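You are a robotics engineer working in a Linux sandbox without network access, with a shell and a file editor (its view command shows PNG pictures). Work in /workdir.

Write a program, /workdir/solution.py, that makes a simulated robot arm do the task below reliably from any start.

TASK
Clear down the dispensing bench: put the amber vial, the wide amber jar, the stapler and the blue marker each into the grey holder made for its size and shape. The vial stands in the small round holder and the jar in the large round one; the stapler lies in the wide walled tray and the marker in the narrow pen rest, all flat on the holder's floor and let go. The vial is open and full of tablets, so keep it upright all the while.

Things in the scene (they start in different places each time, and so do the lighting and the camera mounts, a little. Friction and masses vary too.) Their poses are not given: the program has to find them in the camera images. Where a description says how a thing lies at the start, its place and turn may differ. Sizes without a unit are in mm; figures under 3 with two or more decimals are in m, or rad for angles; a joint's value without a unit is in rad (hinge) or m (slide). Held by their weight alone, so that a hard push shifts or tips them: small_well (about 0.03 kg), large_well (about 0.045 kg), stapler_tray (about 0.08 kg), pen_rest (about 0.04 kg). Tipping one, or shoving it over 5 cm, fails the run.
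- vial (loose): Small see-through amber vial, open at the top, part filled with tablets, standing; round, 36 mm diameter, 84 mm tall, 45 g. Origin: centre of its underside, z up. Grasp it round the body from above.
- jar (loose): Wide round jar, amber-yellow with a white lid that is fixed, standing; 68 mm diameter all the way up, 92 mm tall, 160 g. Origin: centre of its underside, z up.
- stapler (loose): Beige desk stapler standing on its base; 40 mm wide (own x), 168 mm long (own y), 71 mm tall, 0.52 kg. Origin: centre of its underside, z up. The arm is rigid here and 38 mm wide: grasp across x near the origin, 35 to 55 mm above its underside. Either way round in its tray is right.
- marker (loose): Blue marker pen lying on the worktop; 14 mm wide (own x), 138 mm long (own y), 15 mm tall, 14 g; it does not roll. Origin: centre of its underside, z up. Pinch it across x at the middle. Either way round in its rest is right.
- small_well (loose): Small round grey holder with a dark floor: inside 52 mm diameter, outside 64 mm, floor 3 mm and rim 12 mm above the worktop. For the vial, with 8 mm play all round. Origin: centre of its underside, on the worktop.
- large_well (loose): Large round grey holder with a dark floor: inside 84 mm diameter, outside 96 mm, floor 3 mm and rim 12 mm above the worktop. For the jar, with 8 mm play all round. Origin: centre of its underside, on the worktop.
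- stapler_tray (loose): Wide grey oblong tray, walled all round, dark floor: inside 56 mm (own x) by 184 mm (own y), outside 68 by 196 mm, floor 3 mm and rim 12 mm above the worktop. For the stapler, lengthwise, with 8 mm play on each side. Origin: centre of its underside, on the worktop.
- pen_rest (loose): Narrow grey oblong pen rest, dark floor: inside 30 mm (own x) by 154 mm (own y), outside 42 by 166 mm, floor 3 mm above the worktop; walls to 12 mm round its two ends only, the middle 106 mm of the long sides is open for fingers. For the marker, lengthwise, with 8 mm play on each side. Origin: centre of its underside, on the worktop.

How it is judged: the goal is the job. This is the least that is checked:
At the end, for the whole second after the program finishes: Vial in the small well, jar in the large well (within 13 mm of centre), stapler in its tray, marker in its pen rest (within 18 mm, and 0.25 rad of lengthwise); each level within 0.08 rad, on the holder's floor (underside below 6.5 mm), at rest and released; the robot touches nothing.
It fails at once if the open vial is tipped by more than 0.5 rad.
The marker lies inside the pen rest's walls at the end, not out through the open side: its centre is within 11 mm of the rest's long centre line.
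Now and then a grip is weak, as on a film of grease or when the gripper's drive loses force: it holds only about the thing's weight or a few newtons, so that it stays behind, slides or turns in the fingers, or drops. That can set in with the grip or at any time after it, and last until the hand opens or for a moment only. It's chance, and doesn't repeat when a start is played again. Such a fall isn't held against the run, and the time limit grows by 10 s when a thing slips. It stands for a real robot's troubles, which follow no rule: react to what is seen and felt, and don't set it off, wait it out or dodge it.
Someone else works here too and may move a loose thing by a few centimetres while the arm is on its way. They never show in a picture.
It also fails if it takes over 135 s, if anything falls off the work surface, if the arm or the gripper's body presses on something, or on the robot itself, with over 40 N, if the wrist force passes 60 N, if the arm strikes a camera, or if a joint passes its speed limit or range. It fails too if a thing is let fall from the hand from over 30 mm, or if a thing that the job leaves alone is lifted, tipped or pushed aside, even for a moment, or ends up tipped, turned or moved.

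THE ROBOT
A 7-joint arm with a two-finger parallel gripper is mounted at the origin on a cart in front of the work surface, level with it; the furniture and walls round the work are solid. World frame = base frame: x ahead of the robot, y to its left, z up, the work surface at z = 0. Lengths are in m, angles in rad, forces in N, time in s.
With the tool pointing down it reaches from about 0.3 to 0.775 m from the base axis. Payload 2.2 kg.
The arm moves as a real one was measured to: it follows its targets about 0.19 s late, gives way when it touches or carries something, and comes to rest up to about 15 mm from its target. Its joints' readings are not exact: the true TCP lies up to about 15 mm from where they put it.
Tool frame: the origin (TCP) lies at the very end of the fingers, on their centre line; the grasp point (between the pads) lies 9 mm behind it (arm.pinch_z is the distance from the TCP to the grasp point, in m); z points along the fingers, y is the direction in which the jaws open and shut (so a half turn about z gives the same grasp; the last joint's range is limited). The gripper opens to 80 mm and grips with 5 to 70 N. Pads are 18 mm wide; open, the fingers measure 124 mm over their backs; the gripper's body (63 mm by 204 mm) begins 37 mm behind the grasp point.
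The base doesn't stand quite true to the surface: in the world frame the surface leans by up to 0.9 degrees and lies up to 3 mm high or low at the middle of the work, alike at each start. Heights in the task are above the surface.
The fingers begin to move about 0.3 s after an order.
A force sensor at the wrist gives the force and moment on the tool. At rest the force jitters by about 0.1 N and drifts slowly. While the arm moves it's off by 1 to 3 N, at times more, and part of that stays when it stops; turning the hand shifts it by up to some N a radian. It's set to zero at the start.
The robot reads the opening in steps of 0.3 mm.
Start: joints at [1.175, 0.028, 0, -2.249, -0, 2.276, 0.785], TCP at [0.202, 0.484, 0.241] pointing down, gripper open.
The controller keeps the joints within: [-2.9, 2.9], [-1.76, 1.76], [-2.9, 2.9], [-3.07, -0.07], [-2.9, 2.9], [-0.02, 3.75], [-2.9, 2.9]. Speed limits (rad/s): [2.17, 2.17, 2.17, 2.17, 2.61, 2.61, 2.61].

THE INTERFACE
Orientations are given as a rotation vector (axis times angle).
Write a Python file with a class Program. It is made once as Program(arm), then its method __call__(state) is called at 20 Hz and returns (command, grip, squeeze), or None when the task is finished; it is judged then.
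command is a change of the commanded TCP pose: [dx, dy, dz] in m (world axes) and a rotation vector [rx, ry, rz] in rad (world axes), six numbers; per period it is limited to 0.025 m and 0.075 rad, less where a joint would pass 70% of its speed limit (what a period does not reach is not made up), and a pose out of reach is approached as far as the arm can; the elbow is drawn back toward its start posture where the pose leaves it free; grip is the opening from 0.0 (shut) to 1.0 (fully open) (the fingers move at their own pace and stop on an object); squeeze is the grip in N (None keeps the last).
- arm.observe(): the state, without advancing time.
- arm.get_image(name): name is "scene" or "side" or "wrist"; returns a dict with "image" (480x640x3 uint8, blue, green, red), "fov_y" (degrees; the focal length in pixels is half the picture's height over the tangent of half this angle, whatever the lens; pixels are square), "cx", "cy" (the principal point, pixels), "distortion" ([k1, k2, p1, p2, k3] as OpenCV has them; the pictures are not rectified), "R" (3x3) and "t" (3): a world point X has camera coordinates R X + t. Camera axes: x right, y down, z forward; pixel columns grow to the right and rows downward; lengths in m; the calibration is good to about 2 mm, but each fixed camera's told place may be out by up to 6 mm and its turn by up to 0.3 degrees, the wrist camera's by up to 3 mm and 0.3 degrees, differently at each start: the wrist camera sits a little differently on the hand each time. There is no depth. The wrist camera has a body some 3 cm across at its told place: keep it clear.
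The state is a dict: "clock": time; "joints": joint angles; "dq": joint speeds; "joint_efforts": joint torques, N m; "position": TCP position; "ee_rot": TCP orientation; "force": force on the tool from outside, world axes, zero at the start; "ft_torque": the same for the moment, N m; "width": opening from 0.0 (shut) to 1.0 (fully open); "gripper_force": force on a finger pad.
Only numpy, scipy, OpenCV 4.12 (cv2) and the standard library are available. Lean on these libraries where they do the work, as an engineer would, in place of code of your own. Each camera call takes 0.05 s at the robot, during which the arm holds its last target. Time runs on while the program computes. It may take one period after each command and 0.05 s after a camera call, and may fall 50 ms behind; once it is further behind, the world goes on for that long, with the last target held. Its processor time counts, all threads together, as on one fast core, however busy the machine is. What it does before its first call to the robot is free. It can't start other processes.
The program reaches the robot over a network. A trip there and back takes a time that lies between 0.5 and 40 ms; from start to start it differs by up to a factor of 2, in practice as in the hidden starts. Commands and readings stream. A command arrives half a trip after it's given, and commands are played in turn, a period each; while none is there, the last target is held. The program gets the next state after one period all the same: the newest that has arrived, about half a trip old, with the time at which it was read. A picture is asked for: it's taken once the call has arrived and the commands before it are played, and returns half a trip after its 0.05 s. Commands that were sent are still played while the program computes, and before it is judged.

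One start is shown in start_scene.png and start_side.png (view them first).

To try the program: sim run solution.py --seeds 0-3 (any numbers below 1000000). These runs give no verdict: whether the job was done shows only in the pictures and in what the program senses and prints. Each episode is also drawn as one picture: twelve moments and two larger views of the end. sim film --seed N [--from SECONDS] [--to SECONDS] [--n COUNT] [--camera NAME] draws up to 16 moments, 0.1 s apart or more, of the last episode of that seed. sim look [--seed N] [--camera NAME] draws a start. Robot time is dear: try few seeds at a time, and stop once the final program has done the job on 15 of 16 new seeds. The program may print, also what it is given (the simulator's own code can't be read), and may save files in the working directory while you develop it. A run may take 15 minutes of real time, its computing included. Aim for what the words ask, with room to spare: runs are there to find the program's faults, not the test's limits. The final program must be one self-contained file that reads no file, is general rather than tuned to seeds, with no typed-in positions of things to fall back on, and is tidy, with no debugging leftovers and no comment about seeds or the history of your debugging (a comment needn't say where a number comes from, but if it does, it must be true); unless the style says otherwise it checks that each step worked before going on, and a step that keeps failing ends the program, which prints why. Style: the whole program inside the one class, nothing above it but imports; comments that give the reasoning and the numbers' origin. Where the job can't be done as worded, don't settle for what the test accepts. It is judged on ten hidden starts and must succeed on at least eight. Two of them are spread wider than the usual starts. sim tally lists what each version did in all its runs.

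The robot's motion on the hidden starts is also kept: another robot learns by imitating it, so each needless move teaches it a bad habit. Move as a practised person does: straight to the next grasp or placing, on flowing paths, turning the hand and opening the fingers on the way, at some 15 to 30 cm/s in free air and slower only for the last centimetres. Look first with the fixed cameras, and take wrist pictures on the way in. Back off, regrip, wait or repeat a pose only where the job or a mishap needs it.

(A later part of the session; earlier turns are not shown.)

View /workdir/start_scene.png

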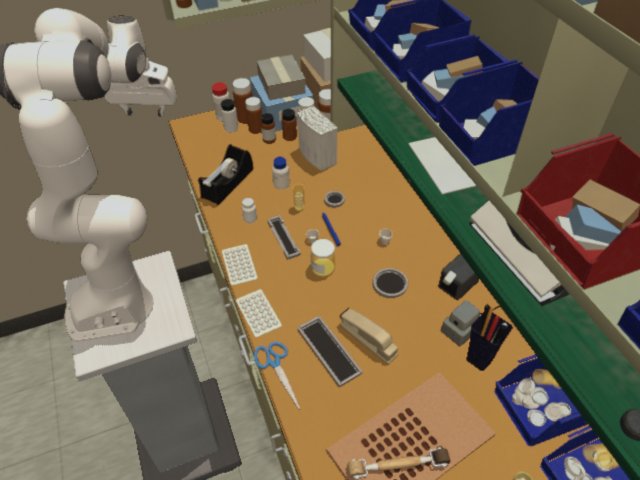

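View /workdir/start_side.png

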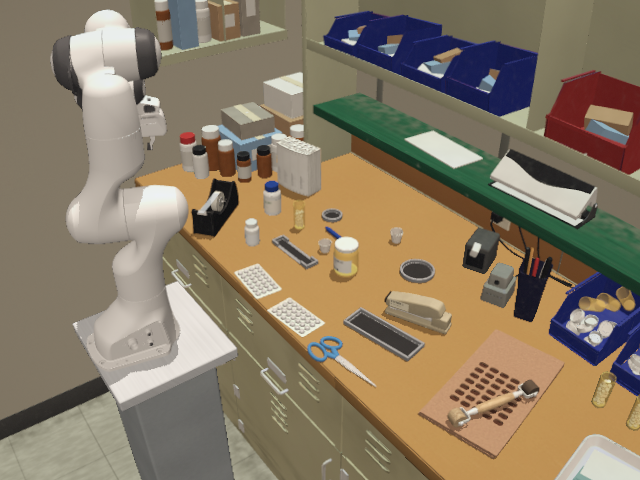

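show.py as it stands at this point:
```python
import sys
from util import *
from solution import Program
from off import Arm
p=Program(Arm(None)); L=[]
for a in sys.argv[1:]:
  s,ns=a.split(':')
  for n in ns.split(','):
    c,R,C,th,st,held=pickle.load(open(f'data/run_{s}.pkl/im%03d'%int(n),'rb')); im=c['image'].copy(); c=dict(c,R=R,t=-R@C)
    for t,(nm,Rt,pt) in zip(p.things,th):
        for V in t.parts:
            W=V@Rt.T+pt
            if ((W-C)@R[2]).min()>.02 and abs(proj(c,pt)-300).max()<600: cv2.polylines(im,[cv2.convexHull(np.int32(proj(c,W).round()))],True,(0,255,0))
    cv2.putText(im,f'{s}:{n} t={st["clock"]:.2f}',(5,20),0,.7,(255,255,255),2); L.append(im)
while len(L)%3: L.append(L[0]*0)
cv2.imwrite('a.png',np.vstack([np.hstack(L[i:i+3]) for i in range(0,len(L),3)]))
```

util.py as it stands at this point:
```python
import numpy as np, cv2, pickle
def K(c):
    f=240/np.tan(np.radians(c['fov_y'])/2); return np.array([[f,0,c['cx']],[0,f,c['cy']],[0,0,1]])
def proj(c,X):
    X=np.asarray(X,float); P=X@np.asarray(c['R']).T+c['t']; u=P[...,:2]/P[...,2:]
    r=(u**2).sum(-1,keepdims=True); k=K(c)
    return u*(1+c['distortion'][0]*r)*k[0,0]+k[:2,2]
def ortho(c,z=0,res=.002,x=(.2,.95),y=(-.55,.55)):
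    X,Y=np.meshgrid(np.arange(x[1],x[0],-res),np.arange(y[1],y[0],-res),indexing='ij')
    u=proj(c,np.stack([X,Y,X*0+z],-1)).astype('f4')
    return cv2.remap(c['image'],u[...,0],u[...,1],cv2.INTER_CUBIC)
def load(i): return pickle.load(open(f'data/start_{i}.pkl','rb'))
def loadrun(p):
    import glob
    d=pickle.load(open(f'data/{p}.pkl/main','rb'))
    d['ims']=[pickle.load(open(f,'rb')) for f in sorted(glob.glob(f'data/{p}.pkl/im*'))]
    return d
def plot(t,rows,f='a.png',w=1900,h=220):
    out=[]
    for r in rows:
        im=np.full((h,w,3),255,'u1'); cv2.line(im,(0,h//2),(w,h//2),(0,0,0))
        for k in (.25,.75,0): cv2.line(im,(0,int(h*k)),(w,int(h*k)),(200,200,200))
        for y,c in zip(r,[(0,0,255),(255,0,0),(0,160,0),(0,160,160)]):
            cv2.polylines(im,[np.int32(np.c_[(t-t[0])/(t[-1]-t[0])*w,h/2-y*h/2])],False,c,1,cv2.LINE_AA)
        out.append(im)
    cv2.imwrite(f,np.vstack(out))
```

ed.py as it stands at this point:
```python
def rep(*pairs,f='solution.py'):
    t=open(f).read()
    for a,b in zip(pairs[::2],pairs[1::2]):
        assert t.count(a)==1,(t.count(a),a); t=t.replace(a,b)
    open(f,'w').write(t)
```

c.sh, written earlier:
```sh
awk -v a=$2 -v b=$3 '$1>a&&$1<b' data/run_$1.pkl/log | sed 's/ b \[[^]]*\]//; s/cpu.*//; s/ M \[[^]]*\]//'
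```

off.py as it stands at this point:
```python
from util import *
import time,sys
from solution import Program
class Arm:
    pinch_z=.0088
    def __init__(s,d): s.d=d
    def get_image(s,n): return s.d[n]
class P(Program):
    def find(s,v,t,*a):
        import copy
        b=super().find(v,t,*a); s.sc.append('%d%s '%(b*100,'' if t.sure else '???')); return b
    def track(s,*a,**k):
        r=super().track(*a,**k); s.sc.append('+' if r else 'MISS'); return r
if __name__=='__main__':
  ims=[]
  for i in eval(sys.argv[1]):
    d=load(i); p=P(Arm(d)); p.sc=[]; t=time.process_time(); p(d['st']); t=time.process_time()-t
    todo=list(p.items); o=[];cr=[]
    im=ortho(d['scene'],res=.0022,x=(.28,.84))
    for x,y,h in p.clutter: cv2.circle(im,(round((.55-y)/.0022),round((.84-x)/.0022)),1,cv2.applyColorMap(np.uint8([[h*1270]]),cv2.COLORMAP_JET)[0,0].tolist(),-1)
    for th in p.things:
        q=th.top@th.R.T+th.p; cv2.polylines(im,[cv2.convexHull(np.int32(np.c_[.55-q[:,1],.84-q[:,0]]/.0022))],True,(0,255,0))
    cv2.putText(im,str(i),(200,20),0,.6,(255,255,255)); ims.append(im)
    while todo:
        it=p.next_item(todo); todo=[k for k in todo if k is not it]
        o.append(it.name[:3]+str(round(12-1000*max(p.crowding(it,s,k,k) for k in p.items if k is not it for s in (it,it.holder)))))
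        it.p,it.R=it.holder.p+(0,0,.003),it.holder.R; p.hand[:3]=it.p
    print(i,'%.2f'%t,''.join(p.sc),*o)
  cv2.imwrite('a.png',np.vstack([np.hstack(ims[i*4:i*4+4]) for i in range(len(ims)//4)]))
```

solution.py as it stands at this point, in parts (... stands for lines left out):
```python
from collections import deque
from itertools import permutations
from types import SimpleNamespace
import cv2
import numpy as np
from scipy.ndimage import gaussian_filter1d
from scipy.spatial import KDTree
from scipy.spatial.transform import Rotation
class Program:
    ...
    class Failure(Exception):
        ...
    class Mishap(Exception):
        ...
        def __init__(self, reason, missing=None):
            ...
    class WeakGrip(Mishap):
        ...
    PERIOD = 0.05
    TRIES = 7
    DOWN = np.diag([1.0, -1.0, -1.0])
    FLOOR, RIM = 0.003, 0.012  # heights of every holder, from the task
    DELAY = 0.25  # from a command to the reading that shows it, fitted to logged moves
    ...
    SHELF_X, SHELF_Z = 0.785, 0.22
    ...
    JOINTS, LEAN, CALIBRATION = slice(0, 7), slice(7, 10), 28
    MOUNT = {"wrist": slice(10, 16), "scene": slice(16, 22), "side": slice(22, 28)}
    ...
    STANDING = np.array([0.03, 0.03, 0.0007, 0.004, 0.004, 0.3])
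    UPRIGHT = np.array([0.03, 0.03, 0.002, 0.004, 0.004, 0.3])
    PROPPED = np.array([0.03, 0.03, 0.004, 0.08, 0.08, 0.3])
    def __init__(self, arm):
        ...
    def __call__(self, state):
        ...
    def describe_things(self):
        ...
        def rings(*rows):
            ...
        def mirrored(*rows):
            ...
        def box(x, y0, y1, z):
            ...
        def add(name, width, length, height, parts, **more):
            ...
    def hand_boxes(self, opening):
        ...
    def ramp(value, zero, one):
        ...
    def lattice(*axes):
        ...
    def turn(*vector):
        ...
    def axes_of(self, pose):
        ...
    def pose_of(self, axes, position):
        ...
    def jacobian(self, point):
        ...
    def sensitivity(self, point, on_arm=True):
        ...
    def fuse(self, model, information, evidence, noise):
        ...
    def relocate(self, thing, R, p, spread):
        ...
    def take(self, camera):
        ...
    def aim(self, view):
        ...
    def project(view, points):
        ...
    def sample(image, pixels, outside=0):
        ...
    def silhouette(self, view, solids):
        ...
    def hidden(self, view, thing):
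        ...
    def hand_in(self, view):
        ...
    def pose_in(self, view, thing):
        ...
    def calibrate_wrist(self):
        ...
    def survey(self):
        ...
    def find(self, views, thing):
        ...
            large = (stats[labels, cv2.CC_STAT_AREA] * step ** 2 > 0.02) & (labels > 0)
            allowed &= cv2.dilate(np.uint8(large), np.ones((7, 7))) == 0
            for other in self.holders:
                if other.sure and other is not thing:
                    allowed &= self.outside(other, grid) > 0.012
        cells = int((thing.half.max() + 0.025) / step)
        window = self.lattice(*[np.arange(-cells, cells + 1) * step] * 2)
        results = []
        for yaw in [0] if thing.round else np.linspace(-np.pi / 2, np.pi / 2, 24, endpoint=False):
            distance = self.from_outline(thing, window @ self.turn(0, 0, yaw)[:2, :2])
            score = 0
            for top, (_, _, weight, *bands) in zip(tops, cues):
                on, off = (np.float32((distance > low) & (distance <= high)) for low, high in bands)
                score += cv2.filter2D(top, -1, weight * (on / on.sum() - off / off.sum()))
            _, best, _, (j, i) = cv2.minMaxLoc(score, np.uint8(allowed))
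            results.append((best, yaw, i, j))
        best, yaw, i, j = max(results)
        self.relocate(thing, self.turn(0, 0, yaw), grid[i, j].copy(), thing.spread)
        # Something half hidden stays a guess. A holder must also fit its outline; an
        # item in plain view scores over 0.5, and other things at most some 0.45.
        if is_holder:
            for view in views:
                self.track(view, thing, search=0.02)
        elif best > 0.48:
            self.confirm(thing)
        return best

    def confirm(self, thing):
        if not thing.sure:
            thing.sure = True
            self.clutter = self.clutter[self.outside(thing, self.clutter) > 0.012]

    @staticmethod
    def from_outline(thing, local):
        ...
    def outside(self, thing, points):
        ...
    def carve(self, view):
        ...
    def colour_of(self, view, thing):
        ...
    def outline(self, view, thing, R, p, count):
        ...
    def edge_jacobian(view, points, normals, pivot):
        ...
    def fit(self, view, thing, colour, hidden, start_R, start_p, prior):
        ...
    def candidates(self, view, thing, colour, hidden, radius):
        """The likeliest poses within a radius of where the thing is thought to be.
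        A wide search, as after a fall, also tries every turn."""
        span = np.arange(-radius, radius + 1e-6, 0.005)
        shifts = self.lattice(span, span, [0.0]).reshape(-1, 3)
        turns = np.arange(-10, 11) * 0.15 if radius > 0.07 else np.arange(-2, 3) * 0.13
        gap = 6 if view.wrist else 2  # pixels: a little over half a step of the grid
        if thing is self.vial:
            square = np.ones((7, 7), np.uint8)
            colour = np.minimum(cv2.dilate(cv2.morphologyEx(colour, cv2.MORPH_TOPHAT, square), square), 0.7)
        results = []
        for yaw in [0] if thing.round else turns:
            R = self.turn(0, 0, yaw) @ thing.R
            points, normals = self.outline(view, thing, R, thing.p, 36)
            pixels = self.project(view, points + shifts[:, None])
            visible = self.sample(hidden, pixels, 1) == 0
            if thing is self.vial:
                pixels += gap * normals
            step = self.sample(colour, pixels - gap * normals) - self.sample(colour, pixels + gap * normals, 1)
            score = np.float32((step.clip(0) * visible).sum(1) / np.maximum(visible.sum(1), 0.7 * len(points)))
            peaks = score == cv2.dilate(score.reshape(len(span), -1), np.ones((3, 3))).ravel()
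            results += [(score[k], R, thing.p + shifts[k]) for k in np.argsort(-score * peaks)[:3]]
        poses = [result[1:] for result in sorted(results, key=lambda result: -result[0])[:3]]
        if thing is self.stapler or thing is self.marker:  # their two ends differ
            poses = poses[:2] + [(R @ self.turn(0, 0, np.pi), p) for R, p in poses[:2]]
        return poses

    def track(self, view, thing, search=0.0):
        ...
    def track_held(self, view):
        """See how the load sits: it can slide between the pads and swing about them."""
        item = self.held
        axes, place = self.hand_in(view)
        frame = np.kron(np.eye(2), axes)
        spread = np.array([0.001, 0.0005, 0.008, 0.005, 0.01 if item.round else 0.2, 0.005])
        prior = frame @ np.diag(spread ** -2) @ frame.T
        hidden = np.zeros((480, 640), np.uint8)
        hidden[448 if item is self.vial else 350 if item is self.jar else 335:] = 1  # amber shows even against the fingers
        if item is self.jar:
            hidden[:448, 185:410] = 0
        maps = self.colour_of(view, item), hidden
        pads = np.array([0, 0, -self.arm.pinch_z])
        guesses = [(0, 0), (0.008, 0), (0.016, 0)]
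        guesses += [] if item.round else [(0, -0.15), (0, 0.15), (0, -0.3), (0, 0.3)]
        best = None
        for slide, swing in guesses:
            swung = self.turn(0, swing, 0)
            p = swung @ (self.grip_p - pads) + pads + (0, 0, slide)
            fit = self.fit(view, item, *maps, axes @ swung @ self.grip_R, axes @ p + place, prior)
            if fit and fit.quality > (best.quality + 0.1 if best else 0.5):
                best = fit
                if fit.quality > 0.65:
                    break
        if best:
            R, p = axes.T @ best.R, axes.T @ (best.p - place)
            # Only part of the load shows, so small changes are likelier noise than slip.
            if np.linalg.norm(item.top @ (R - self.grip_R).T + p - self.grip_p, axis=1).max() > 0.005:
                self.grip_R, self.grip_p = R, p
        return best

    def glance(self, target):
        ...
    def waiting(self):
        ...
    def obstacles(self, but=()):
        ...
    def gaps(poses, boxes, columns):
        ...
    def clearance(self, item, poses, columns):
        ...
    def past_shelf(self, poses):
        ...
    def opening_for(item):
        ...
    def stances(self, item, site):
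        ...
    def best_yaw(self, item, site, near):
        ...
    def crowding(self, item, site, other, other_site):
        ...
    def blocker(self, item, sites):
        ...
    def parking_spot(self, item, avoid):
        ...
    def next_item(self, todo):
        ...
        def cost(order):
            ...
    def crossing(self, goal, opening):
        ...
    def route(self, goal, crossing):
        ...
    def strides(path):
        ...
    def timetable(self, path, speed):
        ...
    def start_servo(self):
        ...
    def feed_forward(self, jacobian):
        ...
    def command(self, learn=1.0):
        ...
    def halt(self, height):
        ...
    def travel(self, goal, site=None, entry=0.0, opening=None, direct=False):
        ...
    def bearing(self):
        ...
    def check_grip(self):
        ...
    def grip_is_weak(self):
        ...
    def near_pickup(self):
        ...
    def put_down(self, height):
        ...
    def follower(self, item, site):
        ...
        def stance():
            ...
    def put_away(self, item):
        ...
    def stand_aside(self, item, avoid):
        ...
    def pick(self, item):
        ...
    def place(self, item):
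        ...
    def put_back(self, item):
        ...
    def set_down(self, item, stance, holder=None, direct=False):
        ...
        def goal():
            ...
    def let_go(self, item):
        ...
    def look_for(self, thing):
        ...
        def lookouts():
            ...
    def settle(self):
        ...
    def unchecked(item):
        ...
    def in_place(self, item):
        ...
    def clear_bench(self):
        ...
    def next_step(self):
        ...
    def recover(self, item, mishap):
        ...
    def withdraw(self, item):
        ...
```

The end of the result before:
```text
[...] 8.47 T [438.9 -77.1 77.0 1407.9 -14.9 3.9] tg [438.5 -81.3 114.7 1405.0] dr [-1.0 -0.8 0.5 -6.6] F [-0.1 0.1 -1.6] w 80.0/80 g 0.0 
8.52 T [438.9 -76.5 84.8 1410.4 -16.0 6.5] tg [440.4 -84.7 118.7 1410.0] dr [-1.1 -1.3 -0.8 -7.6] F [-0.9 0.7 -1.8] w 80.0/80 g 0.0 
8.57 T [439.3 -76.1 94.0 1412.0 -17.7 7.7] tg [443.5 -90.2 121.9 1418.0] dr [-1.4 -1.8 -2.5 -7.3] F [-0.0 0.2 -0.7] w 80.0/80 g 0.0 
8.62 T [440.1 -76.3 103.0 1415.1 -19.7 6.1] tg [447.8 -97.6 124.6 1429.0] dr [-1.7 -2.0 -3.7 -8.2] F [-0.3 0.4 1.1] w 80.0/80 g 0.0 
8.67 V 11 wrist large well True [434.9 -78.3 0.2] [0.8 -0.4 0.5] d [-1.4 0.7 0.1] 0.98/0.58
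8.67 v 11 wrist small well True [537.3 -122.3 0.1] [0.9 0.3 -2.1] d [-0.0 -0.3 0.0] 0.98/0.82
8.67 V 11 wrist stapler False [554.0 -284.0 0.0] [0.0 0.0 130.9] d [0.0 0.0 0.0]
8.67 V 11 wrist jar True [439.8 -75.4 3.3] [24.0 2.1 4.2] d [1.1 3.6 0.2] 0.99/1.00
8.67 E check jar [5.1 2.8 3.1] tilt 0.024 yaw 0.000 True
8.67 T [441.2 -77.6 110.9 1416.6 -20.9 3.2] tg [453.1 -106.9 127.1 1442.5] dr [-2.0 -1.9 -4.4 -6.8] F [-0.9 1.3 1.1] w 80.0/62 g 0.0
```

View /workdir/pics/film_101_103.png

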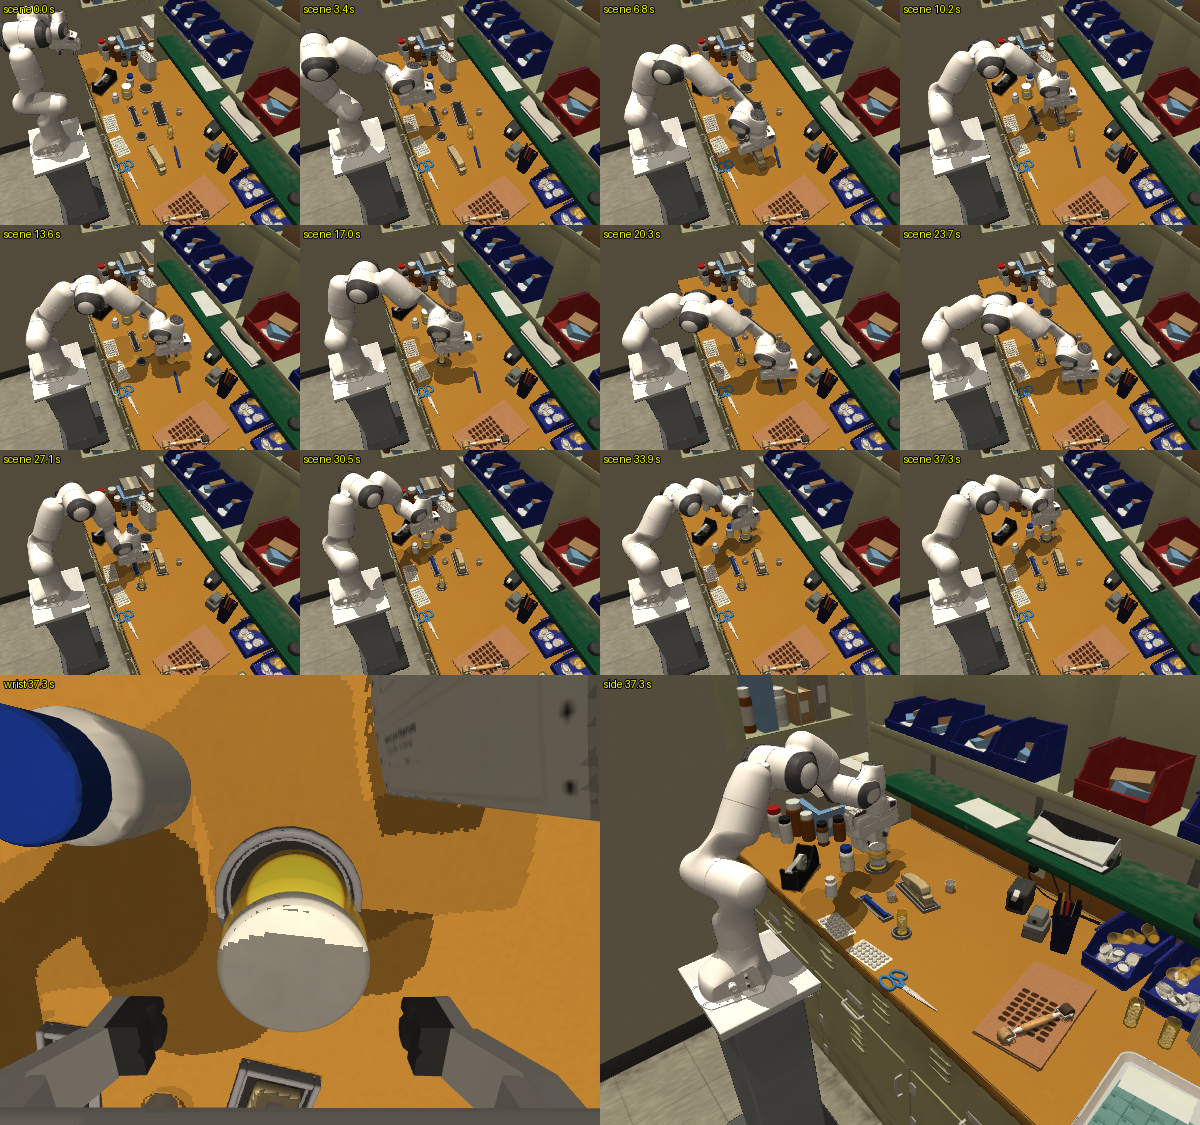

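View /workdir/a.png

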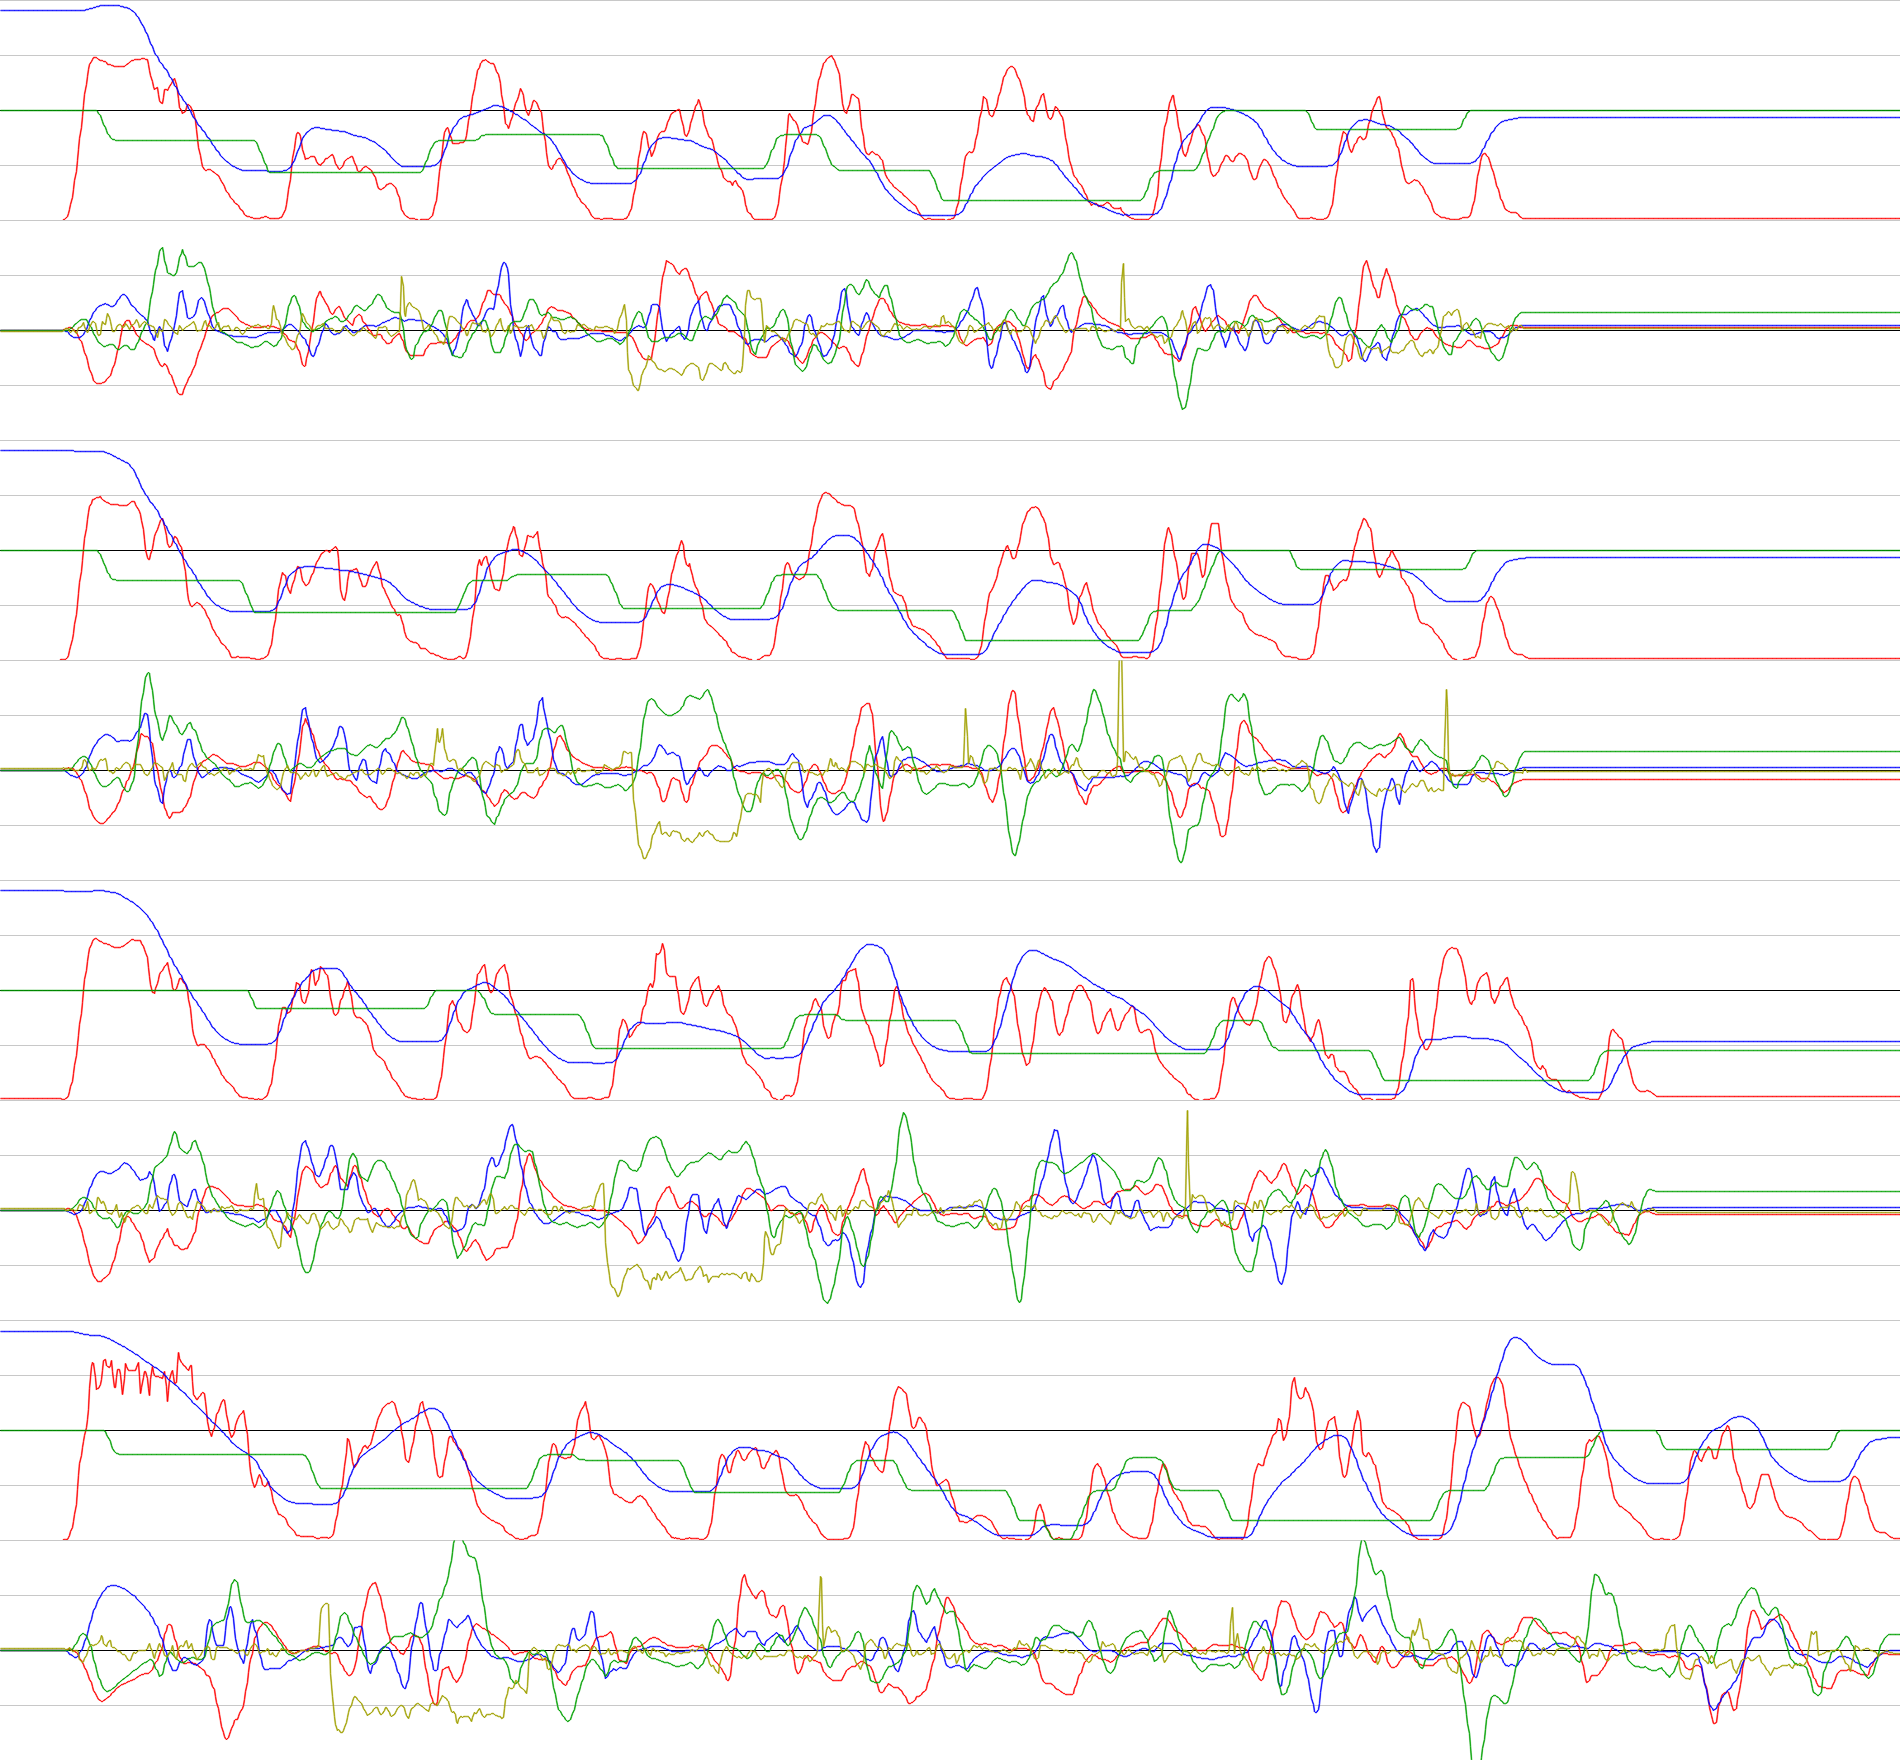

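```bash
cd /workdir && bash c.sh 103 16 36 | grep -v ' T ' | grep -E 'marker|H |jar'; python3 show.py 103:24,26,27,29 100:11 103:36
```

View /workdir/a.png

```text
16.50 V 20 wrist marker False [587.0 -338.0 0.0] [0.0 0.0 -261.8] d [0.0 0.0 0.0] 0.87/0.27 0.81/0.27 0.77/0.27 0.43/0.26 0.41/0.26
17.03 V 21 wrist marker False [587.0 -338.0 0.0] [0.0 0.0 -261.8] d [0.0 0.0 0.0] 0.92/0.43 0.92/0.43 0.92/0.43 0.65/0.43 0.63/0.43
17.42 V 22 wrist marker True [592.9 -336.1 -0.2] [-0.1 0.2 -237.8] d [5.9 1.9 -0.2] 0.92/0.54 0.92/0.54 0.92/0.54 0.44/0.54 0.44/0.54
17.80 V 23 wrist marker True [593.0 -335.4 -0.3] [-0.3 0.2 -238.8] d [0.0 0.7 -0.2] 0.61/0.89 0.61/0.89 0.04/0.87 0.45/0.88 0.16/0.79
18.18 V 24 wrist marker True [593.1 -335.1 -0.5] [-0.7 0.3 -238.2] d [0.1 0.3 -0.2] 0.91/0.84
19.36 e place marker
19.56 E MISHAP the grip on the marker is weak
19.56 e put_back marker
19.81 H 25 [-0.9 0.0 5.9] [6.0 -0.0] None 0.00/0.47 0.13/0.52 0.44/0.57 0.00/0.48 0.00/0.48 0.05/0.51 0.00/0.49
19.94 E MISHAP the marker slipped out of the fingers
19.94 e let_go marker
20.34 e look_for marker
21.49 V 26 wrist marker True [601.9 -338.3 -5.5] [-108.3 24.4 -240.1] d [4.5 -0.9 -5.5] 0.94/1.00 0.94/1.00 0.94/1.00 0.67/1.00 0.50/1.00
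21.49 e pick marker
21.88 V 27 wrist marker True [601.8 -338.2 -5.3] [-106.6 25.6 -239.4] d [-0.1 0.1 0.1] 0.78/1.00
22.26 V 28 wrist marker True [601.7 -338.1 -3.4] [-72.3 19.1 -237.8] d [-0.1 0.1 1.9] 0.92/0.81
23.39 e place marker
23.99 H 29 [-1.1 -0.1 3.8] [4.1 0.0] ('[-1.1 -0.1 3.8]', '[4.1 0.0]') 0.92/0.46
24.73 H 30 [-1.1 -0.1 3.8] [4.1 0.0] ('[-0.9 -0.1 4.7]', '[-17.0 0.1]') 0.92/0.46
25.16 H 31 [-1.1 -0.1 3.8] [4.1 0.0] ('[-1.2 -0.0 2.5]', '[18.2 0.1]') 0.92/0.46
25.54 H 32 [-1.1 -0.1 3.8] [4.1 0.0] ('[-0.7 -0.0 3.7]', '[-25.0 0.1]') 0.92/0.46
25.93 H 33 [-1.1 -0.1 3.8] [4.1 0.0] ('[-0.9 0.1 1.6]', '[6.2 0.2]') 0.92/0.46
26.76 e let_go marker
27.16 e look_for jar
27.71 V 34 wrist marker True [476.9 31.0 3.2] [-30.5 3.5 -58.5] d [1.4 0.1 0.1] 0.86/1.00
27.71 E check marker [1.6 1.4 3.0] tilt 0.031 yaw 0.007 True
29.54 V 35 wrist jar True [491.5 219.0 -0.0] [-0.0 0.0 -0.0] d [3.5 2.0 -0.0] 0.99/1.00 0.99/1.00 0.99/1.00 0.30/1.00
29.54 e pick jar
29.93 V 36 wrist jar True [491.8 219.1 0.1] [-0.1 0.1 0.0] d [-0.1 0.0 -0.0] 0.99/1.00
30.31 V 37 wrist jar True [491.7 219.2 0.1] [0.4 0.1 -0.0] d [-0.2 0.1 0.0] 0.99/1.00
31.63 e place jar
32.23 H 38 [0.2 -0.0 64.0] [-6.0 0.0] ('[-0.2 0.2 64.3]', '[-9.1 1.6]') 0.93/0.32
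32.62 H 39 [0.2 -0.0 64.0] [-6.0 0.0] ('[-0.2 0.2 64.3]', '[-9.2 1.7]') 0.93/0.32
33.00 H 40 [0.2 -0.0 64.0] [-6.0 0.0] ('[-0.2 0.2 64.3]', '[-9.2 1.6]') 0.93/0.32
33.38 H 41 [0.2 -0.0 64.0] [-6.0 0.0] ('[-0.2 0.2 64.4]', '[-9.2 1.6]') 0.93/0.32
34.31 e let_go jar
34.71 e withdraw jar
35.26 V 42 wrist jar True [641.0 241.2 3.0] [23.0 5.5 99.9] d [1.4 2.1 0.1] 0.99/1.00
35.26 E check jar [3.8 3.0 3.1] tilt 0.024 yaw 0.000 True
35.89 V 43 wrist jar True [641.0 241.3 3.1] [22.3 5.7 99.9] d [0.0 0.0 0.1] 0.99/1.00
35.89 E check jar [3.8 3.1 3.3] tilt 0.023 yaw 0.000 True
```

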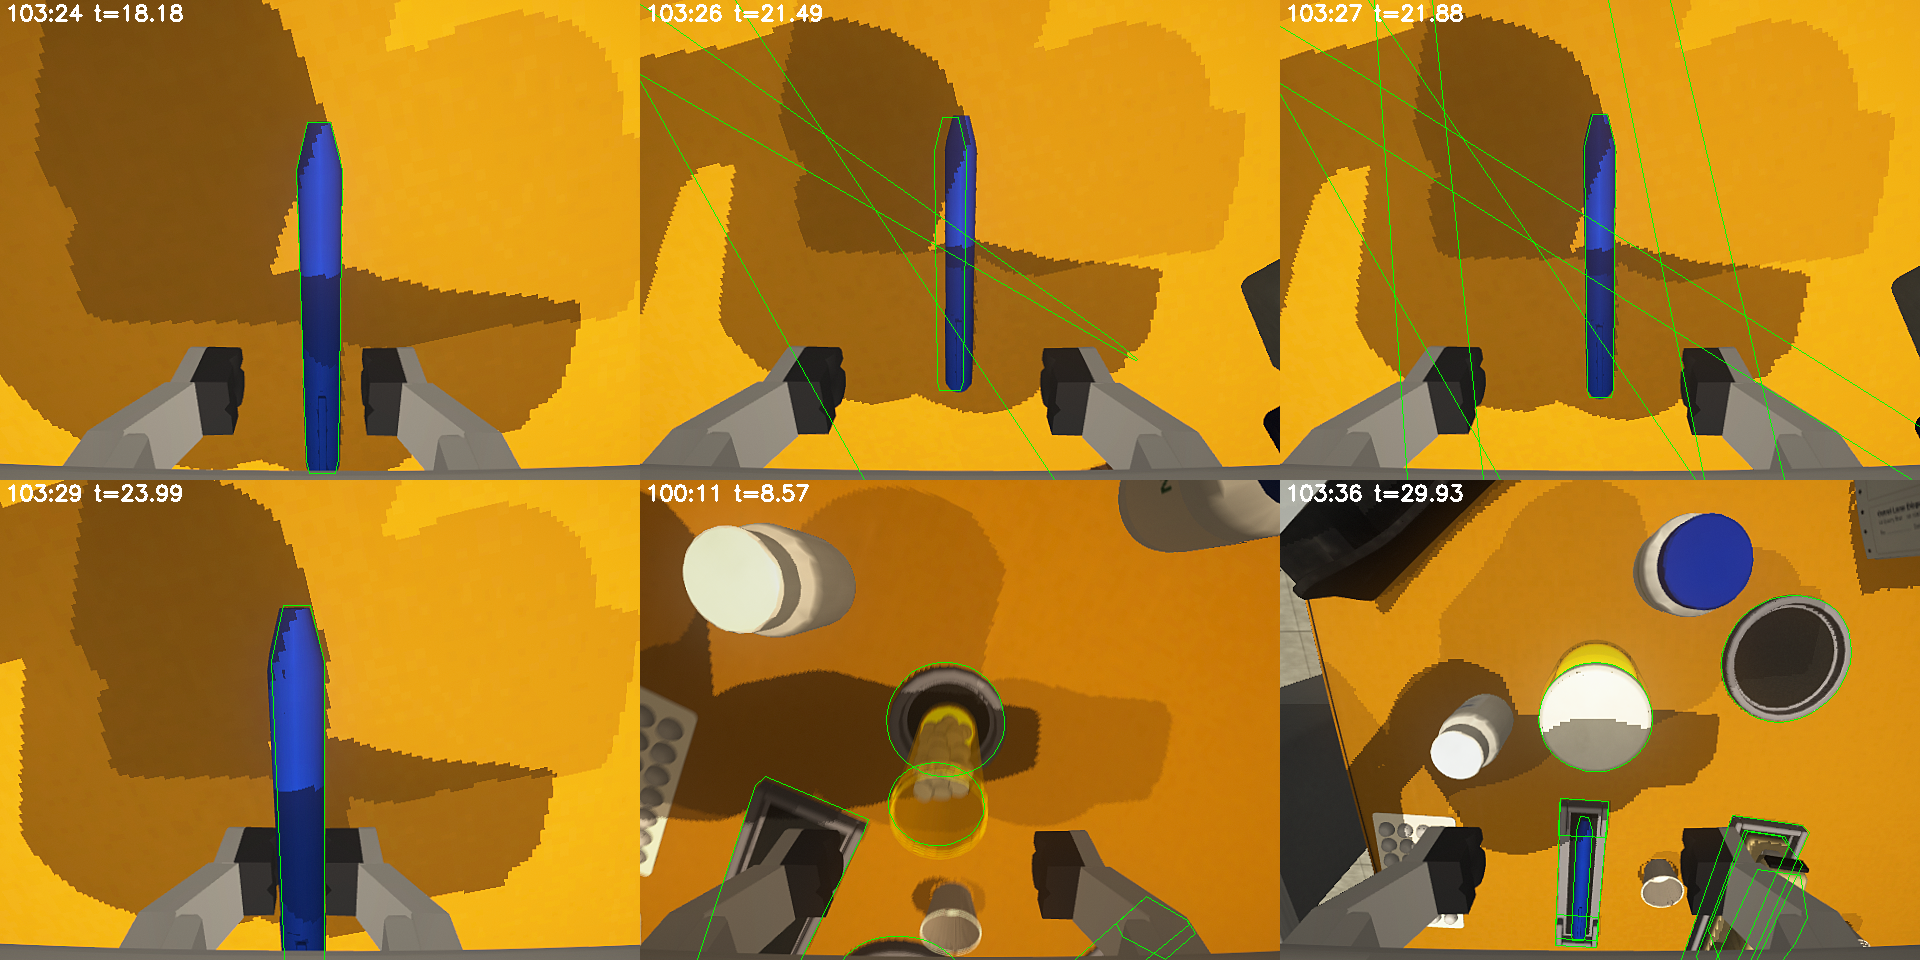

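```bash
cd /workdir && cat > mk.py <<'E'
import sys,pickle
for s in sys.argv[1:]:
    L=[pickle.load(open(f'data/run_{s}.pkl/im00{k}','rb')) for k in (1,2,3)]
    pickle.dump(dict(scene=L[0][0],side=L[1][0],wrist=L[2][0],st=L[0][4]),open(f'data/start_{s}.pkl','wb'))
E
python3 mk.py 100 101 102 103; OPENBLAS_NUM_THREADS=1 python3 off.py '[*range(72),100,101,102,103]' | grep -e '???' -e '^10. '
python3 - <<'E'
from util import *
d=load(103); o=[]
for k in ('scene','side'):
    u=proj(d[k],[.49,.22,.05]).astype(int); o.append(cv2.resize(d[k]['image'][max(0,u[1]-70):u[1]+70,u[0]-80:u[0]+80],(800,700),interpolation=cv2.INTER_CUBIC))
cv2.imwrite('a.png',np.hstack(o))
E
```

View /workdir/a.png

```text
100 0.99 71 67 ++68 ++82 ++76 ++79 82 76  via12 sta12 mar12 jar12
101 0.98 84 72 ++85 ++74 ++77 ++81 76 91  via12 sta12 jar12 mar12
102 0.99 51 71 ++75 ++83 ++71 ++78 74 36???  jar12 sta12 mar12 via12
103 0.89 47??? 59 ++73 ++77 ++76 ++78 85 69  sta12 via12 mar12 jar12
```

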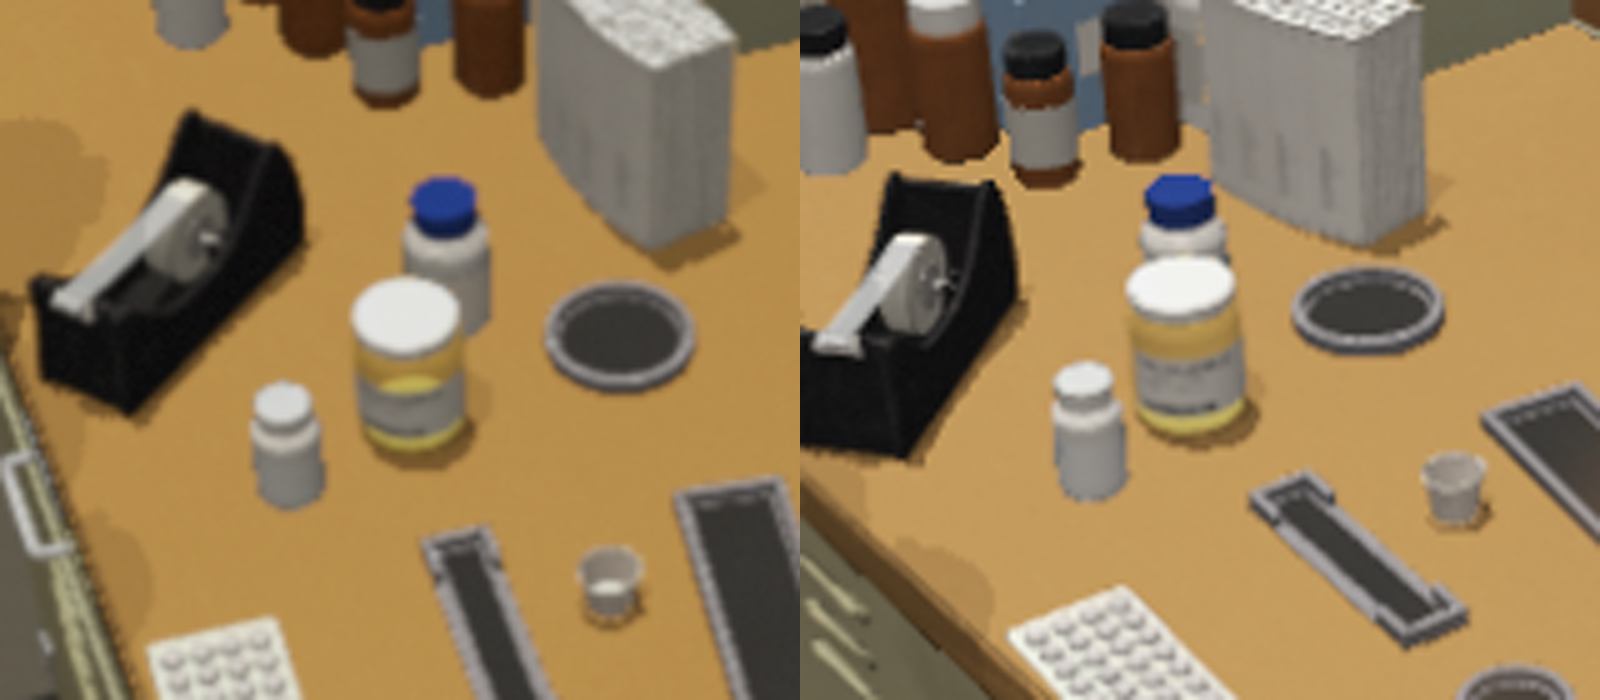

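```bash
cd /workdir && python3 - <<'E'
from ed import rep
rep('''        results = []
        for yaw in [0] if thing.round else np.linspace(-np.pi / 2, np.pi / 2, 24, endpoint=False):
''','''        yaws = [0] if thing.round else np.linspace(-np.pi / 2, np.pi / 2, 24, endpoint=False)
        scores = np.zeros((len(yaws), *allowed.shape), np.float32)
        for yaw, score in zip(yaws, scores):
''','''            score = 0
''','','''off / off.sum()))
            _, best, _, (j, i) = cv2.minMaxLoc(score, np.uint8(allowed))
            results.append((best, yaw, i, j))
        best, yaw, i, j = max(results)
        self.relocate(thing, self.turn(0, 0, yaw), grid[i, j].copy(), thing.spread)
''','''off / off.sum())) * allowed
        k, i, j = np.unravel_index(scores.argmax(), scores.shape)
        self.relocate(thing, self.turn(0, 0, yaws[k]), grid[i, j].copy(), thing.spread)
        best, rival = scores[k, i, j], scores.max(0)[self.outside(thing, grid) > 0.04].max()
''','''        return best

    def confirm''','''        return best, rival

    def confirm''')
rep("'%d%s '%(b*100,","'%d/%d%s '%(b[0]*100,b[1]*100,",f='off.py')
E
OPENBLAS_NUM_THREADS=1 python3 off.py '[*range(72),100,101,102,103]' | awk '{print $1,$2,$3,$4,$9,$10}' | column -c 200
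cat > lid.py <<'E'
from off import *
o=[]
for i in [*range(72),100,101,102,103]:
    d=load(i); p=P(Arm(d)); p.sc=[]; p(d['st'])
    for c in('scene','side'):
        v=p.take(c); u=p.project(v,p.jar.p+(0,0,.092)).round().astype(int); 
        o.append((round(np.median(v.green[u[1]-2:u[1]+3,u[0]-3:u[0]+4])/v.level,2),int(v.level),round(np.percentile(v.green,99.7)/v.level,2),i,c))
o.sort(); print(*[' '.join(map(str,k)) for k in o[:14]+o[20::12]],sep='\n')
d=load(102); o=[]
for k in ('scene','side'):
    o.append(cv2.resize(d[k]['image'][60:380,120:540],None,fx=2.2,fy=2.2,interpolation=cv2.INTER_CUBIC))
cv2.imwrite('a.png',np.hstack(o))
E
OPENBLAS_NUM_THREADS=1 python3 lid.py; grep vial data/run_102.pkl/log | head
```

View /workdir/a.png

```text
1.47 155 1.47 24 scene
1.5 159 1.49 24 side
1.51 151 1.51 32 scene
1.51 154 1.51 32 side
1.52 151 1.54 4 scene
1.54 149 1.54 64 scene
1.54 150 1.54 5 scene
1.55 146 1.58 22 scene
1.55 151 1.55 4 side
1.55 153 1.55 5 side
1.55 155 1.55 22 side
1.55 158 1.55 102 side
1.55 162 1.52 38 side
1.56 145 1.56 15 scene
1.58 149 1.61 61 scene
1.59 153 1.58 36 side
1.61 138 1.64 39 scene
1.62 143 1.69 18 scene
1.63 136 1.76 10 scene
1.64 127 1.67 33 scene
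1.64 148 1.63 59 side
1.65 145 1.66 48 side
1.66 143 1.66 101 scene
1.67 137 1.75 29 scene
1.69 135 1.75 44 scene
2.66 V 4 wrist vial True [632.9 236.2 -0.0] [0.2 0.2 -0.7] d [9.9 1.2 -0.0] 0.85/1.00 0.85/1.00 0.15/1.00 0.16/1.00
3.03 V 5 wrist vial True [604.1 244.2 -0.0] [0.0 0.1 -0.2] d [-24.7 8.8 0.2] 0.04/1.00 0.85/1.00 0.16/1.00 0.16/1.00
3.42 V 6 wrist vial True [604.0 244.4 0.0] [0.1 0.2 -0.0] d [-0.1 0.1 0.1] 0.99/1.00
14.89 e pick vial
15.44 V 20 wrist vial False [604.6 246.0 -0.0] [0.1 0.2 0.3] d [0.0 0.0 0.0]
16.07 V 21 wrist vial True [604.6 246.2 -0.0] [0.1 0.1 0.4] d [-0.1 0.1 0.0] 0.83/1.00
16.46 V 22 wrist vial True [604.7 246.2 0.1] [-0.2 0.2 -0.0] d [0.2 0.1 0.1] 0.95/1.00
16.84 V 23 wrist vial True [604.8 246.2 0.1] [-0.0 0.2 0.2] d [0.0 -0.1 -0.0] 0.86/1.00
18.47 e place vial
22.50 e let_go vial
bash: column: command not found
```

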